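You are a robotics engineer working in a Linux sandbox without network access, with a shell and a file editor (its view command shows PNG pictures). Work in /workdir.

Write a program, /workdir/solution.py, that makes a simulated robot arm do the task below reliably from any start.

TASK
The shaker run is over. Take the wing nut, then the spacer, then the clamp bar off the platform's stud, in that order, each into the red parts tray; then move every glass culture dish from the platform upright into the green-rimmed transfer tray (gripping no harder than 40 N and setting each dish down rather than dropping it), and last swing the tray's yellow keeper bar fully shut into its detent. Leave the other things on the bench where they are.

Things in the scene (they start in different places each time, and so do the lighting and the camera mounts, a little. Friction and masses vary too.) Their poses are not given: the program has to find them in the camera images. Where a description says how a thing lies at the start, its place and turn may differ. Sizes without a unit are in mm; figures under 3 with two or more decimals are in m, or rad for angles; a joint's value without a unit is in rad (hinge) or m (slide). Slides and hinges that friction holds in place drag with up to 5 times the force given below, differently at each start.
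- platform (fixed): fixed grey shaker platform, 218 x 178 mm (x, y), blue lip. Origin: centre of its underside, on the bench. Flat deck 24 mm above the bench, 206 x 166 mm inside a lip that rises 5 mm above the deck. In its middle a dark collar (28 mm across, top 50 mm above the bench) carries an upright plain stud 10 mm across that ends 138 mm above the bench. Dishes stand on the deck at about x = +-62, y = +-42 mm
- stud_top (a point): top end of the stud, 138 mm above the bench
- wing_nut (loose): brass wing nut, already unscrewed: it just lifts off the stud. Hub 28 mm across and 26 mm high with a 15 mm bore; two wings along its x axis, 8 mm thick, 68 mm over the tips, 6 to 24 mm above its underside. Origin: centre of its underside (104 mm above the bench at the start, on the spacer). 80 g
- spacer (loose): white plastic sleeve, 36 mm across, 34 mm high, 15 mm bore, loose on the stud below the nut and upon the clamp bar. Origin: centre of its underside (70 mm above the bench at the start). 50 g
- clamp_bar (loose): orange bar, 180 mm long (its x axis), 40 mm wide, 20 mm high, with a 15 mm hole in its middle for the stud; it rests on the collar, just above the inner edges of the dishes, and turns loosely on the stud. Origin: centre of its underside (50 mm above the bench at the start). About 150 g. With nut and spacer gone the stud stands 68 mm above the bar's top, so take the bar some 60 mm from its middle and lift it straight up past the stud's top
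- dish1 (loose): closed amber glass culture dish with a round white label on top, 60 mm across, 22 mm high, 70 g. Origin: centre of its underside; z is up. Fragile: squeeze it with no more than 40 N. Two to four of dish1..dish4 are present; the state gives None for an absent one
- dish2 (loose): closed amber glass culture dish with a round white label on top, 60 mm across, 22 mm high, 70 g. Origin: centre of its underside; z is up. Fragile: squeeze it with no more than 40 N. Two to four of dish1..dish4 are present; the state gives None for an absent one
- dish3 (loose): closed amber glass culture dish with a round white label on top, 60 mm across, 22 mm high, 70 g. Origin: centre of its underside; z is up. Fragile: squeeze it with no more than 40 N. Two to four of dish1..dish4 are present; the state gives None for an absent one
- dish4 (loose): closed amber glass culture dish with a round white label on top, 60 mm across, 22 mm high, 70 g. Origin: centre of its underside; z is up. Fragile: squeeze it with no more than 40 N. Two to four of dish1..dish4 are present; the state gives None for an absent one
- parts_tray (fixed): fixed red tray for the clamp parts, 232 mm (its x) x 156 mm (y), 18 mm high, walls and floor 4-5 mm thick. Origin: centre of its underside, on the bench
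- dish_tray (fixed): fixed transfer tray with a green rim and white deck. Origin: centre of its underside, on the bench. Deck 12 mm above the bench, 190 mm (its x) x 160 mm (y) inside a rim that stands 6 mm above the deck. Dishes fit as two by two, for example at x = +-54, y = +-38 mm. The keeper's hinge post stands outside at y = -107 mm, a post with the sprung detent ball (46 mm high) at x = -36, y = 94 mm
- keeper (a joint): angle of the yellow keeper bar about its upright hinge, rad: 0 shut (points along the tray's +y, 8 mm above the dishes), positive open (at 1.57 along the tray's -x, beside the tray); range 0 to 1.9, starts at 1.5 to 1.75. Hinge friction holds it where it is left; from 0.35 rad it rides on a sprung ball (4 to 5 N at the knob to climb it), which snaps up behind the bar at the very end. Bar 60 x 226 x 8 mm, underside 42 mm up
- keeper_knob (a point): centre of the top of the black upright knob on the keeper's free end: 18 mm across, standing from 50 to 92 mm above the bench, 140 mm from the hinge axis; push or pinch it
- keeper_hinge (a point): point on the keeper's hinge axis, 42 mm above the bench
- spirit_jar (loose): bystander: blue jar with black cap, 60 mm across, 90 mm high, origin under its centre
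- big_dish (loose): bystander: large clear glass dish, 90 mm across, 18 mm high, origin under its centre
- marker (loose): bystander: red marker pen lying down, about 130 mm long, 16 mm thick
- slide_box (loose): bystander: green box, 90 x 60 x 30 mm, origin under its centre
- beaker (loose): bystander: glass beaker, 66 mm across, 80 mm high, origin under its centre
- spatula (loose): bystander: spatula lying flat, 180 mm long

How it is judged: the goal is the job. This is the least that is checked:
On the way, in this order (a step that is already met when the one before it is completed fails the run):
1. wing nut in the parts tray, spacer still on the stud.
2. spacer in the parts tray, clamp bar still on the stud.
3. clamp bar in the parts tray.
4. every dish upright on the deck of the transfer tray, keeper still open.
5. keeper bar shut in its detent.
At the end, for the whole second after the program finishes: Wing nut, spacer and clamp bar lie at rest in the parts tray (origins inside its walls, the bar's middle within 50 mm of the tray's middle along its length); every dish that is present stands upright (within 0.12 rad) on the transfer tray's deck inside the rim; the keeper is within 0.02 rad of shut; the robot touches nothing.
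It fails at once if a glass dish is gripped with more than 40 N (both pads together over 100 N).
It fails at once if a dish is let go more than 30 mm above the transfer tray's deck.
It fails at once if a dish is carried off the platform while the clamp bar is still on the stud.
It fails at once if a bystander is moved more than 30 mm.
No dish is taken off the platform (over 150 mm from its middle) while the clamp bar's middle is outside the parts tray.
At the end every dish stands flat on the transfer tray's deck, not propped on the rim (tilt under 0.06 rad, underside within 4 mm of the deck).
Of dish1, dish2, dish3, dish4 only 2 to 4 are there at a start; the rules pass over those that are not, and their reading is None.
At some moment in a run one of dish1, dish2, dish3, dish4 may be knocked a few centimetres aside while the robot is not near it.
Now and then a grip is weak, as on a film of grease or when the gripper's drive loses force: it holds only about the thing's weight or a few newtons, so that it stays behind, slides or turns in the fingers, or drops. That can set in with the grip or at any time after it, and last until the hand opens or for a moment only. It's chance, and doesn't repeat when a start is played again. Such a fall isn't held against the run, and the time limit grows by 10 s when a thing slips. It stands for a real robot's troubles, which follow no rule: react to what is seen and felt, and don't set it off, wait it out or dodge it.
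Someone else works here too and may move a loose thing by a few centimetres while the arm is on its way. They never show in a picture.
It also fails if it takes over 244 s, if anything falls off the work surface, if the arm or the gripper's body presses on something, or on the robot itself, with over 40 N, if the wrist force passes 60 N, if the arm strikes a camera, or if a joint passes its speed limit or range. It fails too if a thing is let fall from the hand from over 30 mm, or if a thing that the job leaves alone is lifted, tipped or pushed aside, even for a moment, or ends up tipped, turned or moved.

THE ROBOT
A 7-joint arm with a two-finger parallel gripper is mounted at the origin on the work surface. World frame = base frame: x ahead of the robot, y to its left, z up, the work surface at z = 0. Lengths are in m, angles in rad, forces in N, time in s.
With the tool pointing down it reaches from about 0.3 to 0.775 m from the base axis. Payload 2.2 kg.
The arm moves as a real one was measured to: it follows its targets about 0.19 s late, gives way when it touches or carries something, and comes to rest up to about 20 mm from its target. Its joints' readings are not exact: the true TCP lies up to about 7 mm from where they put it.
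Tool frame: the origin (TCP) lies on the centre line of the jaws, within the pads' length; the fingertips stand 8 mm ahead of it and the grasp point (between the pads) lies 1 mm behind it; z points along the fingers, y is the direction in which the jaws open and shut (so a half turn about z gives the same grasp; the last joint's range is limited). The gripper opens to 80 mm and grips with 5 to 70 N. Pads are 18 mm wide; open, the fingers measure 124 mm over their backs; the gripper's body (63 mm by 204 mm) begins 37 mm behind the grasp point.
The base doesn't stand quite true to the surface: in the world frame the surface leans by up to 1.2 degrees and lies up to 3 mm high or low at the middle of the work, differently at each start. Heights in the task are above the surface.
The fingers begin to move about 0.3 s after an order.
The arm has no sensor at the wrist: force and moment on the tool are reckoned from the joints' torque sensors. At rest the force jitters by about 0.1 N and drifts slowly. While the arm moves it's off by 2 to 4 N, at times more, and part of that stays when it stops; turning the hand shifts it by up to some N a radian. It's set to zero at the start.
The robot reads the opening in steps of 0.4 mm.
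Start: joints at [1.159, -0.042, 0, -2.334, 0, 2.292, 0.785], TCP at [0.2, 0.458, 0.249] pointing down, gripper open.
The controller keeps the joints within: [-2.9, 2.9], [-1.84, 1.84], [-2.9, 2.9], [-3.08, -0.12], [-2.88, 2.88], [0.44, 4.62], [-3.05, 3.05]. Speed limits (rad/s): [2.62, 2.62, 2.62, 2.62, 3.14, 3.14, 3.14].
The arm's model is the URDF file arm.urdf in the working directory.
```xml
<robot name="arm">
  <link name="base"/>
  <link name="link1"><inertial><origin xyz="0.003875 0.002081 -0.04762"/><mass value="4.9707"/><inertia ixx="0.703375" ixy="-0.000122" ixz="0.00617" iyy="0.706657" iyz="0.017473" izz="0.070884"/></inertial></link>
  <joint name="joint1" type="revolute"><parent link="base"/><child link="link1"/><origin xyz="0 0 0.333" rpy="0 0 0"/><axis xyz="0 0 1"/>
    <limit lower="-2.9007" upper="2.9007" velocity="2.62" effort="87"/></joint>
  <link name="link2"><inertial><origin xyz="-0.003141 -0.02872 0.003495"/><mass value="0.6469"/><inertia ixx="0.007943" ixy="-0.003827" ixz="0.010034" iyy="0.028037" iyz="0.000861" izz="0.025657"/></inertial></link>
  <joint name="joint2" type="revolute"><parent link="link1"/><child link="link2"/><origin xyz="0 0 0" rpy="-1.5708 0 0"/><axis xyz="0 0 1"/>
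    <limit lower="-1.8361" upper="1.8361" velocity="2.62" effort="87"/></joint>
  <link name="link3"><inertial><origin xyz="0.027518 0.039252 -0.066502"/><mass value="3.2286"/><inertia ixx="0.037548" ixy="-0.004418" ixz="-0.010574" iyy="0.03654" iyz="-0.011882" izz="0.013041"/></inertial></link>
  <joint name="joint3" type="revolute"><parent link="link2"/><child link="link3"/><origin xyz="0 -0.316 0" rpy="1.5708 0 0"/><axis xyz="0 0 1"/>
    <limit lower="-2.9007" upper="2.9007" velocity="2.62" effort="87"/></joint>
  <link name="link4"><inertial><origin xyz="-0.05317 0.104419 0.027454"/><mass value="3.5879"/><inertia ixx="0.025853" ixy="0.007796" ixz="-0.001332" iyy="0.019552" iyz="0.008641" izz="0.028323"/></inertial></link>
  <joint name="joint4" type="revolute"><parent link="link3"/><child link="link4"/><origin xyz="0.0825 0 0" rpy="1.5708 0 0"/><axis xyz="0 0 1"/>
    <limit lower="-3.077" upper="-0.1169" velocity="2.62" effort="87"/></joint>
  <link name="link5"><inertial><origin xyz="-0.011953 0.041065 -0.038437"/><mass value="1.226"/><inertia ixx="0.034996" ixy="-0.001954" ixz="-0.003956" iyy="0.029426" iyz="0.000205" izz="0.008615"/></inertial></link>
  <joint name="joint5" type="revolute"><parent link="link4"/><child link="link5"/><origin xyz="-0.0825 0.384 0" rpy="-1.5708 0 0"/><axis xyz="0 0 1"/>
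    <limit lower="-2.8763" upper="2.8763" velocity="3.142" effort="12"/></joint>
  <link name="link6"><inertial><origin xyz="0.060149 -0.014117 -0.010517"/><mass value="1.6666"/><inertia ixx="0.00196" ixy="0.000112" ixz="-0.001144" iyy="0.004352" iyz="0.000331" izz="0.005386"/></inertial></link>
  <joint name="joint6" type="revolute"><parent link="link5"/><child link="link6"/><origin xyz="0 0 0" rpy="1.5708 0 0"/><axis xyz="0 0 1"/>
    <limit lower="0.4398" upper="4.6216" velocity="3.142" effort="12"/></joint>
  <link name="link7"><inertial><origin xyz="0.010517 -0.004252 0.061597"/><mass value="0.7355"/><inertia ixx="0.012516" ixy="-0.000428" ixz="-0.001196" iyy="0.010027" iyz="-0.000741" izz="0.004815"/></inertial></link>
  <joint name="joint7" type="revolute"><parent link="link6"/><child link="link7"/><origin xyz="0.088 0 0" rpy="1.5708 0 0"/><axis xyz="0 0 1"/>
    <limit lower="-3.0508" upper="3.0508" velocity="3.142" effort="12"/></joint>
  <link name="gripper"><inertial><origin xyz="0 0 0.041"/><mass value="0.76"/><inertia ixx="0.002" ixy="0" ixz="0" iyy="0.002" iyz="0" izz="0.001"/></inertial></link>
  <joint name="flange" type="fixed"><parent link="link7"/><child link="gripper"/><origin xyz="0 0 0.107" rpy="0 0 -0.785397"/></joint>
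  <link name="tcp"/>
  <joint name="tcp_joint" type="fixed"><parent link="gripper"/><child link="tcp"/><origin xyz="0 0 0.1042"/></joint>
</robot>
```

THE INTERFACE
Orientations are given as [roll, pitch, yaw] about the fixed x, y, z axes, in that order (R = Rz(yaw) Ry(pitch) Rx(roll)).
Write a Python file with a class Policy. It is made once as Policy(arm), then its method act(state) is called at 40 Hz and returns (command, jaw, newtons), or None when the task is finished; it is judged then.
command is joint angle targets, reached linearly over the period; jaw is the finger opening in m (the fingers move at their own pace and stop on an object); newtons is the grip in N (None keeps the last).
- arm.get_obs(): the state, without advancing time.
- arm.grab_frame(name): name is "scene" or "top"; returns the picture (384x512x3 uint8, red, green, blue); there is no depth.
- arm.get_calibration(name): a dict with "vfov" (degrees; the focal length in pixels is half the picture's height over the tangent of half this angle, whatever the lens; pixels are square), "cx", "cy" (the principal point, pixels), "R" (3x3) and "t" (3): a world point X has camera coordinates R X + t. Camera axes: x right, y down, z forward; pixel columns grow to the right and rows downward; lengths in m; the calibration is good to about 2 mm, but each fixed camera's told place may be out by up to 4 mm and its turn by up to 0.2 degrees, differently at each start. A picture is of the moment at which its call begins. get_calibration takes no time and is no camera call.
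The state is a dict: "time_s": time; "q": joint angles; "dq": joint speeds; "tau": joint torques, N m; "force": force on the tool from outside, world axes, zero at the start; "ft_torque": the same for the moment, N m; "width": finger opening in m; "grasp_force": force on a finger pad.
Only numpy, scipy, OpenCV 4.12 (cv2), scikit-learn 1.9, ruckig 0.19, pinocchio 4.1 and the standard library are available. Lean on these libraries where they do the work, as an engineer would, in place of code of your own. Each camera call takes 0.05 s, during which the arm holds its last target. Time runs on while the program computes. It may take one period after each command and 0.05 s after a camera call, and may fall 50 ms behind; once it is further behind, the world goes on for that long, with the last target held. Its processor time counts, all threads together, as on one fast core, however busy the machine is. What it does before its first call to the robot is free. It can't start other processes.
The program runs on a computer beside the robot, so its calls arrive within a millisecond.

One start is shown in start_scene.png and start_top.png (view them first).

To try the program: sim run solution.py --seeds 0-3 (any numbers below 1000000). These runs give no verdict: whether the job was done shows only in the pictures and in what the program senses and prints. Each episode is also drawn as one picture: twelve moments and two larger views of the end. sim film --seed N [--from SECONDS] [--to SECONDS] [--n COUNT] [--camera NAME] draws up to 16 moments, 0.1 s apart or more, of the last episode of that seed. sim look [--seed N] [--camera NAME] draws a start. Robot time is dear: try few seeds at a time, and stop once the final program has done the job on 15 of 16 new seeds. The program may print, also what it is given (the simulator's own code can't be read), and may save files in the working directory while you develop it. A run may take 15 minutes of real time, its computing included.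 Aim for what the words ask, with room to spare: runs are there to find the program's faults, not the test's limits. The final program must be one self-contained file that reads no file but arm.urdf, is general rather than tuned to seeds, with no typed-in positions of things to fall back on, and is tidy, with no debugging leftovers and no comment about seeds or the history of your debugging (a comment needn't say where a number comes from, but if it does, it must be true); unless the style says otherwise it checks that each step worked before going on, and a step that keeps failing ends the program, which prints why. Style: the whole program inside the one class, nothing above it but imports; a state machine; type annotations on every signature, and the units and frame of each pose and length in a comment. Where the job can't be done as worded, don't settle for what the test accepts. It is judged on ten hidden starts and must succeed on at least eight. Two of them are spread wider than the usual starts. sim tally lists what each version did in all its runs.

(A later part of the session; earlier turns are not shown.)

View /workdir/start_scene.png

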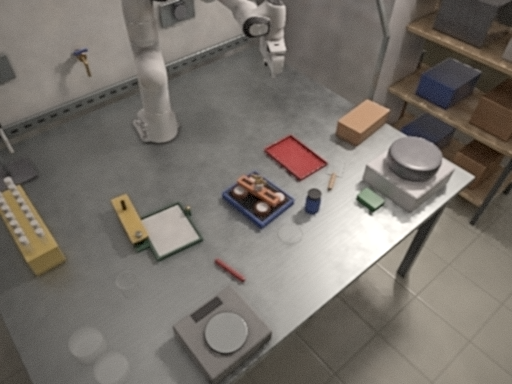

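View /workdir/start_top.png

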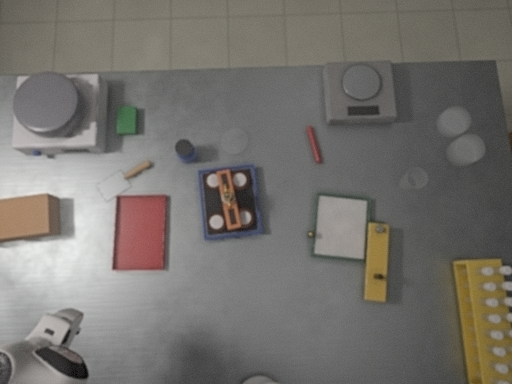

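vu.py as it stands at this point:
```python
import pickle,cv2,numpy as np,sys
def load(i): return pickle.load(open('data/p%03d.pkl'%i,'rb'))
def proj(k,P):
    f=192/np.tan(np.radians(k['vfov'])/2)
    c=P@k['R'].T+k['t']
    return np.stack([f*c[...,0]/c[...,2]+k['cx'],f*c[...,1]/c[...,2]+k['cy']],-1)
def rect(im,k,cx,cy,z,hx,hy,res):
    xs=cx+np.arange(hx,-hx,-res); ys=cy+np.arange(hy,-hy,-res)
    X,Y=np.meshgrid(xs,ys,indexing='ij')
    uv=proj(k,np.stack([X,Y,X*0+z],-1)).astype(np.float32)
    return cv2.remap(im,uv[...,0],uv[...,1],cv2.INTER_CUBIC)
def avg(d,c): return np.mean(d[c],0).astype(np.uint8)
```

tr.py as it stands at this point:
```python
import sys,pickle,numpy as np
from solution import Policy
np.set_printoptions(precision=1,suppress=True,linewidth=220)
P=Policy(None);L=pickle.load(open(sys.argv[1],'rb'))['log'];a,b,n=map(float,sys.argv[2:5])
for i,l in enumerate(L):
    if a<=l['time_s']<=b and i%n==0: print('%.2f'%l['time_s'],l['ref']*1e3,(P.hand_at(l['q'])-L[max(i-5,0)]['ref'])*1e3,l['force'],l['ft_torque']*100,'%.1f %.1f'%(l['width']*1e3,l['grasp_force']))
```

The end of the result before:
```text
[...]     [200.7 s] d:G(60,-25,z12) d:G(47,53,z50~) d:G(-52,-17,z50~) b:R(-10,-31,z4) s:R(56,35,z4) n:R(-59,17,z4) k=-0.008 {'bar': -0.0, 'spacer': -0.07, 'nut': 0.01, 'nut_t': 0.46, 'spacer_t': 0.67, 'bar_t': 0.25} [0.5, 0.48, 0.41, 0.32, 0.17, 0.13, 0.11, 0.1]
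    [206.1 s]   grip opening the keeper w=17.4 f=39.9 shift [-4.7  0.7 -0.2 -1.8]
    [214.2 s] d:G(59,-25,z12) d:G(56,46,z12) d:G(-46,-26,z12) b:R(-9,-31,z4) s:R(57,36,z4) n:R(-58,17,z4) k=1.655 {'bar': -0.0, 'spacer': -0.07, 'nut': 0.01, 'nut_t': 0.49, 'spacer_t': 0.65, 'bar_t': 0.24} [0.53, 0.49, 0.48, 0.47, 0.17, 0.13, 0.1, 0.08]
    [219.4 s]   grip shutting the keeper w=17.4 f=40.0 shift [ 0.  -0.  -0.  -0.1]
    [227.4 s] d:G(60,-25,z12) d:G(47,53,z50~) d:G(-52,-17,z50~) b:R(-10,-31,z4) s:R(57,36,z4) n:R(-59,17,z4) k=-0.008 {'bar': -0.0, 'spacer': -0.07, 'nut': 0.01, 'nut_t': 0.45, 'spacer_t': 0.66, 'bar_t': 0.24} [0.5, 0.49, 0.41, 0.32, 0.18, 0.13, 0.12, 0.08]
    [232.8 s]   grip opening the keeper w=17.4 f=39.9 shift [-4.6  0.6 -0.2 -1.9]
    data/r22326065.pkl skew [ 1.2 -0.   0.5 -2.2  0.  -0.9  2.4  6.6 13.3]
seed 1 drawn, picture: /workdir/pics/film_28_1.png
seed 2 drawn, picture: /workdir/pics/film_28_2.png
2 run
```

```bash
cd /workdir; cat > lk.py <<'E'
import sys
from vu import *
rows=[]
for a in sys.argv[1:]:
    f,ii=a.split(':');D=pickle.load(open('data/r%s.pkl'%f,'rb'))
    for i in ii.split(','):
        l=D['looks'][int(i)];o=rect(avg(l,'top'),D['cams']['top'],.52,.03,.02,.21,.5,.001).copy();cv2.putText(o,'%s %s t=%.0f'%(f,i,l['t']),(5,15),0,.5,(255,255,0));rows.append(o)
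if len(rows)%2: rows.append(rows[0]*0)
cv2.imwrite('a.png',np.vstack([np.hstack(rows[i:i+2]) for i in range(0,len(rows),2)])[...,::-1])
E
python lk.py 22326811:2,4,8,9 22326065:2,4,7,8; python tr.py data/r22326811.pkl 81.5 87.5 8;  python tr.py data/r22326811.pkl 123 129 8; python tr.py data/r22326065.pkl 35.5 41.5 6
```

View /workdir/a.png

```text
81.50 [ 473.6   97.7   46.1 2668.4] [ 0.   0.2 -0.1 -0.8] [2.4 7.  2. ] [ 21.8  -6.5 -53.9] 80.0 0.0
81.70 [ 473.6   97.7   46.1 2668.4] [ 0.1  0.2 -0.1 -0.8] [2.  7.5 1.3] [ 20.8   1.1 -56.9] 80.0 0.0
81.90 [ 473.6   97.7   46.1 2668.4] [ 0.1  0.2 -0.1 -0.8] [1.8 7.6 1.2] [ 20.6   1.8 -57.6] 69.1 0.0
82.10 [ 473.6   97.7   46.1 2668.4] [ 0.1  0.2 -0.1 -0.8] [2.  7.5 1.4] [ 18.5   0.7 -56. ] 59.4 28.0
82.30 [ 473.7   97.9   46.  2667.6] [ 0.1  0.2 -0.1 -0.8] [2.  7.6 1.3] [ 18.9  -0.1 -55.6] 59.7 14.8
82.56 [ 473.7   97.9   59.8 2667.6] [ 0.6  0.1  0.1 -0. ] [ 1.2  7.  -1.5] [ 14.1  -2.2 -49.1] 59.7 13.0
82.76 [ 473.8   97.9   98.5 2667.6] [ 1.6  0.3  2.3 -0. ] [ 3.1  8.2 -0.2] [ 19.7  -5.4 -65.2] 59.7 13.0
82.96 [ 473.9   98.   138.5 2667.6] [0.8 0.2 5.  0. ] [ 2.8  6.5 -2.1] [  0.4 -18.7 -55.3] 59.7 13.0
83.16 [ 474.    98.   171.  2667.6] [-0.9 -0.2  3.8  0. ] [ 2.3  7.6 -1.3] [  4.6 -15.8 -59.9] 59.7 13.0
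83.36 [ 474.1   97.8  175.1 2667. ] [-1.5 -0.3 -0.2  0. ] [ 2.2  7.2 -2.1] [ -1.6 -19.5 -57.2] 59.7 13.0
83.56 [ 477.    79.8  175.1 2599.8] [-1.  -1.4 -0.9 -0.1] [ 1.2 10.6 -2.9] [ 21.  -15.9 -58.1] 59.7 13.0
83.76 [ 485.5   26.7  175.1 2402.3] [  0.6  -7.1  -0.2 -19. ] [ 2.6  9.2 -1.2] [ 22.   -7.2 -57.8] 59.7 13.0
83.96 [ 495.2  -33.3  175.1 2178.9] [  1.8 -10.    1.1 -31.1] [2.1 5.8 1.1] [ 17.1  -1.4 -36.6] 59.7 13.0
84.16 [ 504.8  -93.3  175.1 1955.5] [  1.5  -6.9   0.4 -27.9] [ 1.8  5.2 -0.4] [  9.7  -2.5 -23.4] 59.7 13.0
84.36 [ 514.5 -153.3  175.1 1732.1] [  1.7  -6.6   0.4 -27.3] [1.8 4.5 0.1] [ 13.7  -3.8 -14. ] 59.7 13.0
84.56 [ 523.6 -209.9  175.1 1521.3] [  1.4  -8.1   1.1 -28. ] [ 0.2  2.5 -0.8] [-2.7  1.3  3.3] 59.7 13.0
84.76 [ 527.7 -235.1  175.1 1427.3] [  0.7  -4.8   0.8 -17.3] [ 2.   1.4 -0.9] [-19.7  -3.5  -5.7] 59.7 13.0
84.96 [ 527.8 -236.   174.6 1423.9] [-0.1  0.5  0.2 -0.1] [1.1 2.5 0. ] [ 5.7 -4.3  1.4] 59.7 13.0
85.16 [ 527.8 -236.   154.5 1423.9] [-0.4  0.7 -0.9 -0. ] [1.7 3.1 2. ] [10.2 -5.5 -2.2] 59.7 13.0
85.36 [ 527.7 -236.1  124.5 1423.9] [-0.3  0.7 -4.3 -0. ] [1.3 1.8 2.3] [ 21.2 -11.9  -4.6] 59.7 13.0
85.56 [ 527.6 -236.1   94.5 1423.9] [-0.   0.7 -4.2 -0.1] [ 1.   2.2 -0.3] [ 3.4 -1.4  0.6] 59.7 13.0
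85.76 [ 527.5 -236.1   67.8 1423.9] [-0.2  0.8 -2.4 -0.1] [1.  1.7 0.9] [12.  -4.9 -2.4] 59.7 13.0
85.96 [ 527.5 -236.1   63.9 1423.9] [ 0.2  0.7 -0.3 -0.1] [ 0.9  2.5 -0.6] [ 6.7 -2.7  4.1] 59.7 13.0
86.16 [ 527.5 -236.1   57.6 1423.9] [ 0.1  0.7 -0.1 -0.1] [0.9 2.6 0.3] [ 9.2 -1.9  1.9] 59.7 13.0
86.36 [ 527.5 -236.1   50.6 1423.9] [-0.   0.7 -0.8 -0.3] [1.  2.7 0.7] [13.1 -4.4  1.9] 59.7 13.0
86.56 [ 527.4 -236.1   43.6 1423.9] [ 0.3  0.4 -0.8 -0.5] [-0.3  1.1 -0. ] [2.8 1.2 5. ] 59.7 13.0
86.76 [ 527.4 -236.1   36.6 1423.9] [ 0.2  0.4 -0.6 -0.5] [0.9 1.  0.1] [ 2.3 -2.2 -2.7] 59.7 13.0
86.96 [ 527.4 -236.1   30.3 1423.9] [ 0.3  0.3 -0.5 -0.7] [0.2 1.5 1.5] [ 4.1 12.1  2.1] 59.7 13.0
87.16 [ 527.4 -236.1   30.1 1423.9] [ 0.8 -0.   1.7 -0.9] [0.5 0.6 1.1] [ 2.5  2.3 -0.6] 59.7 13.0
87.36 [ 527.4 -236.1   30.1 1423.9] [ 0.8 -0.   1.7 -0.9] [0.4 0.6 1.1] [ 2.1  0.8 -0.1] 59.7 13.0
123.09 [ 416.6 -383.6   79.6  -30.6] [-0.   0.1  0.4  0.9] [-5.2  1.   1.4] [-12.5   8.9  -4.2] 17.4 40.0
123.29 [ 417.4 -371.9   79.6 -114.5] [ 0.  -1.4  0.3  2.8] [-4.2  0.4  3. ] [-2.1 -8.1  8.4] 17.4 40.0
123.49 [ 420.3 -355.4   79.6 -234.1] [  0.8   1.    0.2 -10.3] [-4.2 -0.4  1.3] [-21.5   4.9 -17.6] 17.4 40.0
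123.69 [ 425.2 -339.3   79.5 -354.1] [  1.5   1.    0.1 -14. ] [-3.3 -1.9  1.2] [-33.5  -8.8 -26.6] 17.4 40.0
123.89 [ 432.  -324.    79.5 -474.1] [  2.    0.3  -0.1 -12.8] [-4.3  1.  -0.1] [-35.7  -9.5 -16.2] 17.4 40.1
124.09 [ 440.5 -309.5   79.5 -594.1] [  2.6   0.2  -0.2 -14.7] [-4.4  0.6 -0.2] [-59.3 -22.7 -27.6] 17.4 40.1
124.29 [ 450.8 -296.2   79.4 -714.1] [  2.8  -0.5  -0.2 -14.7] [ 1.9 -3.9 -9.4] [-155.2 -135.2  -24.1] 17.4 40.2
124.49 [ 462.5 -284.2   79.4 -834.1] [  2.8  -1.6  -0.4 -13.3] [-1.9 -2.2 -3. ] [-129.5  -67.7  -30.2] 17.4 40.2
124.69 [ 475.6 -273.7   79.3 -954.1] [  3.4  -1.9  -0.6 -15.8] [-4.  -1.6 -2.3] [-149.4  -49.3  -46.8] 17.4 40.3
124.89 [  489.9  -264.9    79.3 -1074.1] [  2.9  -2.9  -0.7 -14.4] [-1.9 -3.1 -2.8] [-171.7  -60.3  -31.5] 17.4 40.3
125.09 [  505.1  -257.8    79.2 -1194.1] [  2.6  -3.7  -0.9 -14.5] [-3.1 -3.7 -2.5] [-210.9  -58.   -41.4] 17.4 40.3
125.29 [  521.1  -252.6    79.2 -1314.1] [  1.9  -4.5  -1.  -13.9] [-2.4 -4.4 -5.4] [-218.4  -57.4  -31. ] 17.4 40.2
125.49 [  537.4  -249.3    79.1 -1433.1] [  0.9  -5.1  -1.1 -13.8] [-6.8 -4.3 -2. ] [-246.3    5.7  -36.7] 17.4 40.1
125.69 [  547.9  -248.3    79.1 -1508.4] [-0.4 -5.6 -1.1 -9.6] [-3.5 -6.5 -6. ] [-278.6  -41.4  -25. ] 17.4 40.1
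125.89 [  549.2  -248.2    79.1 -1517.7] [-1.9 -5.7 -1.1 -1.4] [-3.5 -7.1 -7.1] [-307.4  -52.4  -24.8] 17.4 40.0
126.09 [  552.7  -248.     79.1 -1542.7] [-2.2 -5.7 -1.1  0.8] [-4.5 -8.4 -7.4] [-337.1  -33.5  -20.5] 17.4 40.0
126.29 [  559.7  -248.     79.1 -1592.7] [-1.4 -5.6 -1.1 -4.9] [ -4.9 -11.1  -5.8] [-371.1  -16.9  -24.5] 17.4 40.0
126.49 [  566.7  -248.3    79.  -1642.7] [-1.4 -5.7 -1.1 -7. ] [ -6.2 -10.7  -6. ] [-391.1   -3.9  -29.7] 17.4 40.0
126.69 [  573.6  -249.     79.  -1692.7] [-2.2 -5.6 -1.2 -6.9] [ -7.1 -12.   -7.6] [-406.     5.7  -29.6] 17.4 40.0
126.89 [  580.6  -250.     79.  -1742.7] [-2.1 -5.6 -1.2 -7.3] [ -5.2 -13.   -7.8] [-437.4   -1.7  -24. ] 17.4 40.0
127.09 [  587.4  -251.4    79.  -1792.7] [-8.4 -4.3 -1.1 -6.4] [-14.4 -11.2  -3.5] [-401.6  168.2    2.7] 17.4 40.1
127.29 [  590.8  -252.2    79.  -1817.7] [-14.7  -2.7  -1.   -3.5] [-21.4 -10.    0.1] [-367.8  332.8   27.5] 17.4 40.1
127.49 [  590.8  -252.2    79.  -1817.7] [-15.8  -2.3  -1.   -0.1] [-22.7 -11.9   0.7] [-399.7  356.1   25.9] 17.4 40.1
127.69 [  590.8  -252.2    79.  -1817.7] [-15.7  -2.2  -1.    0. ] [-23.7 -13.    0.9] [-426.7  380.2   26.9] 17.4 40.1
127.89 [  575.2  -254.4    77.9 -1817.5] [-15.7  -2.1  -1.    0.1] [-25.4 -14.    1.8] [-445.5  414.7   28.5] 17.4 40.1
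128.09 [  575.2  -254.4    77.9 -1817.5] [-1.2 -1.5 -0.2  8.5] [-6.7  9.1  1.9] [ 43.9  33.6 -24.5] 17.4 40.0
128.29 [  575.2  -254.4    77.9 -1817.5] [-1.2 -1.5 -0.2  9.5] [-7.1  9.9  2.7] [ 62.   36.4 -31.5] 17.4 40.0
128.49 [  575.2  -254.4    77.9 -1817.5] [-0.8 -2.4  0.1  8.5] [-4.3  8.2 -0.1] [ 20.9   2.2 -66.6] 25.7 0.0
128.69 [  575.2  -254.4    77.9 -1817.5] [-0.4 -2.8  0.2  8.1] [-4.9  8.1  0. ] [ 18.2   5.6 -69.8] 45.6 0.0
128.89 [  574.8  -257.2    78.2 -1809.4] [-0.4 -2.8  0.3  8.1] [-4.9  8.2  0.2] [ 16.9   6.1 -70.9] 50.0 0.0
35.58 [ 487.5  287.6  172.7 1232. ] [-0.7 -0.9  1.2 -1.3] [ 0.2 -1.1 -1.1] [ 6.4  9.5 -8. ] 39.8 0.0
35.73 [ 487.5  287.6  172.7 1232. ] [-0.9 -1.2 -0.9 -1.2] [ 1.3 -0.8 -0.7] [ 2.5  9.6 -0.6] 39.8 0.0
35.88 [ 487.5  287.6  172.7 1232. ] [-0.5 -0.9 -0.5 -1.2] [ 1.5 -0.6 -0.3] [ 2.2  6.5 -0.4] 35.8 0.0
36.02 [ 487.5  287.6  167.6 1232. ] [-0.3 -0.8 -0.3 -1.2] [ 1.4 -0.7  0.2] [0.4 9.7 0.5] 21.7 0.0
36.17 [ 487.5  287.6  163.7 1232. ] [ 0.5 -0.4  0.4 -1.2] [-0.3  0.1  0. ] [-4.4 -4.5 -1.4] 6.9 0.0
36.33 [ 487.5  287.6  162.2 1232. ] [ 0.7 -0.3  1.  -1.2] [-0.3 -0.4  0.6] [-2.1 -3.5 -4.6] 0.4 0.0
36.48 [ 487.5  287.6  159.2 1232. ] [ 0.3 -0.5  0.2 -1.1] [-1.2 -0.8  1.1] [ -2.8 -10.8  -8.3] 0.4 0.0
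36.62 [ 487.5  287.6  156.2 1232. ] [ 0.2 -0.4 -0.3 -1. ] [-0.8 -1.7  0.3] [  3.7  -4.3 -12.9] 0.4 0.0
36.77 [ 487.5  287.6  153.2 1232. ] [ 0.5 -0.3 -0.2 -1. ] [ 0.3 -1.   0.8] [-0.5 -2.9 -7.1] 0.4 0.0
36.92 [ 488.1  287.4  153.6 1231.1] [ 0.7 -0.1  1.  -0.9] [ 0.4 -1.1  2.2] [-2.1  5.9 -6.9] 0.4 0.5
37.08 [ 488.1  287.4  154.9 1231.1] [0.1 0.1 0.2 0. ] [ 0.6 -1.1  1. ] [ 0.2 -3.1 -6.6] 0.4 0.2
37.23 [ 488.1  287.3  167.4 1231.1] [0.4 0.2 0.6 0. ] [ 0.6 -0.5 -2.3] [ 1.8 10.6 -1.7] 0.4 0.0
37.38 [ 488.   287.2  176.1 1231.1] [0.3 0.3 1.9 0. ] [0.3 0.3 0.1] [-0.2  7.6  1.9] 4.3 0.0
37.52 [ 488.   287.2  176.2 1236.4] [0.1 0.2 1.2 0. ] [-0.3  0.  -0.8] [-4.4 11.9  0.9] 18.8 0.0
37.67 [ 488.   287.2  176.2 1304. ] [-0.   0.2  0.8  1.6] [ 0.1  0.2 -0.1] [-3.1  1.7 -1.2] 33.7 0.0
37.83 [ 487.8  287.2  176.2 1459.3] [ 0.1  0.2  0.8 15. ] [ 0.8 -1.1 -0.4] [ 1.5  6.8 -9.6] 48.5 0.0
37.98 [ 487.7  287.2  176.2 1653.6] [ 0.2  0.1  0.8 31.4] [-0.7 -0.2 -1. ] [-0.9  6.4 -3.5] 63.7 0.0
38.12 [ 487.5  287.2  176.2 1848.6] [ 0.  -0.   0.5 36.5] [ 1.  -0.5 -1.6] [-2.7 16.7 -3.4] 71.7 0.0
38.27 [ 487.4  287.2  176.2 2042.6] [-0.1 -0.2  0.2 34.7] [ 0.1 -0.3 -0.3] [-3.4  2.9 -3.8] 72.0 0.0
38.42 [ 487.3  287.2  176.2 2194.4] [ 0.1 -0.2  0.2 32.3] [-0.6 -0.   0.5] [-3. -6.  4.] 72.0 0.0
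38.58 [ 487.2  287.2  176.2 2258.1] [ 0.1 -0.2  0.1 21.5] [ 0.1  1.2 -0.7] [-11.8   3.8  10.2] 72.0 0.0
38.73 [ 487.2  287.2  176.2 2262.5] [ 0.  -0.3  0.   4.5] [ 0.2  2.  -0.2] [-13.1   2.   11.6] 72.0 0.0
38.88 [ 487.3  287.4  169.3 2262.5] [ 0.  -0.3 -0.1  0.3] [0.4 2.2 0.8] [-13.9   1.1  11.8] 72.0 0.0
39.02 [ 487.5  287.9  150.7 2262.5] [-0.1 -0.5 -2.3  0.3] [-0.5  1.2  1.4] [-7.  -6.6  9.6] 72.0 0.0
39.17 [ 487.7  288.1  142.3 2262.5] [ 0.1 -0.8 -3.8  0.3] [-0.6  1.  -0.8] [-5.8 -8.3  8.3] 72.0 0.0
39.33 [ 487.7  288.1  140.9 2262.5] [ 0.4 -0.7 -1.3  0.3] [-1.  -0.  -0.5] [-6.3 -2.   3.7] 72.0 0.0
39.48 [ 487.7  288.1  133.7 2262.5] [ 0.3 -0.5 -0.2  0.7] [-0.3  0.  -0.6] [-9.5  6.6  2. ] 72.0 0.0
39.62 [ 487.7  288.1  126.2 2262.5] [ 0.3 -0.4 -0.3  0.7] [-0.5  0.2  0.2] [-4.8 -3.9  3.6] 72.0 0.0
39.77 [ 487.7  288.1  118.7 2262.5] [ 0.5 -0.4 -1.1  0.6] [-0.9  1.1  0.3] [-8.5 -6.  10.7] 72.0 0.0
39.92 [ 487.7  288.1  111.2 2262.5] [ 0.3 -0.4 -1.5  0.5] [-1.1  2.  -0.3] [-14.8  -4.6  17.7] 72.0 0.0
40.08 [ 487.7  288.1  107.2 2262.5] [ 0.3 -0.5 -1.1  0.5] [-0.8  1.2 -0.2] [-9.6 -3.8 10.8] 72.0 0.0
40.23 [ 487.7  288.1  107.2 2262.5] [ 0.3 -0.4 -0.1  0.4] [-0.3  0.1  0. ] [-6.6 -0.   2. ] 72.0 0.0
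40.38 [ 487.7  288.1  107.2 2262.5] [ 0.1 -0.1 -0.1  0.9] [ 0.2  0.4 -0.1] [-5.4  0.4  1.5] 72.0 0.0
40.52 [ 487.7  288.1  107.2 2262.5] [-0.   0.  -0.1  1.2] [-0.2  0.5 -0.5] [-8.1  1.   4.8] 68.1 0.0
40.67 [ 487.7  288.1  107.2 2262.5] [-0.   0.  -0.1  1.2] [-0.4  0.6 -0.4] [-8.9 -0.5  6.1] 53.9 0.0
40.83 [ 487.7  288.1  107.2 2262.5] [-0.   0.  -0.1  1.2] [-0.4  0.8 -0.5] [-9.   0.4  8.1] 38.7 0.0
40.98 [ 487.7  288.1  107.2 2262.5] [-0.   0.  -0.1  1.2] [-0.4  0.8 -0.9] [-10.1   0.9   6.6] 34.4 35.0
41.12 [ 487.7  288.1  107.2 2262.5] [-0.   0.1 -0.1  1.2] [-0.3  0.8 -0.8] [-11.4   0.4   6.6] 34.4 35.0
41.27 [ 487.6  288.2  109.7 2263.6] [-0.   0.  -0.1  1.2] [-0.3  0.8 -0.8] [-11.2   1.    6.6] 34.4 35.0
41.42 [ 487.6  288.   122.3 2263.6] [0.6 0.4 0.  0. ] [-0.1  0.3 -3. ] [-13.1   9.5   2.8] 34.4 35.0
```

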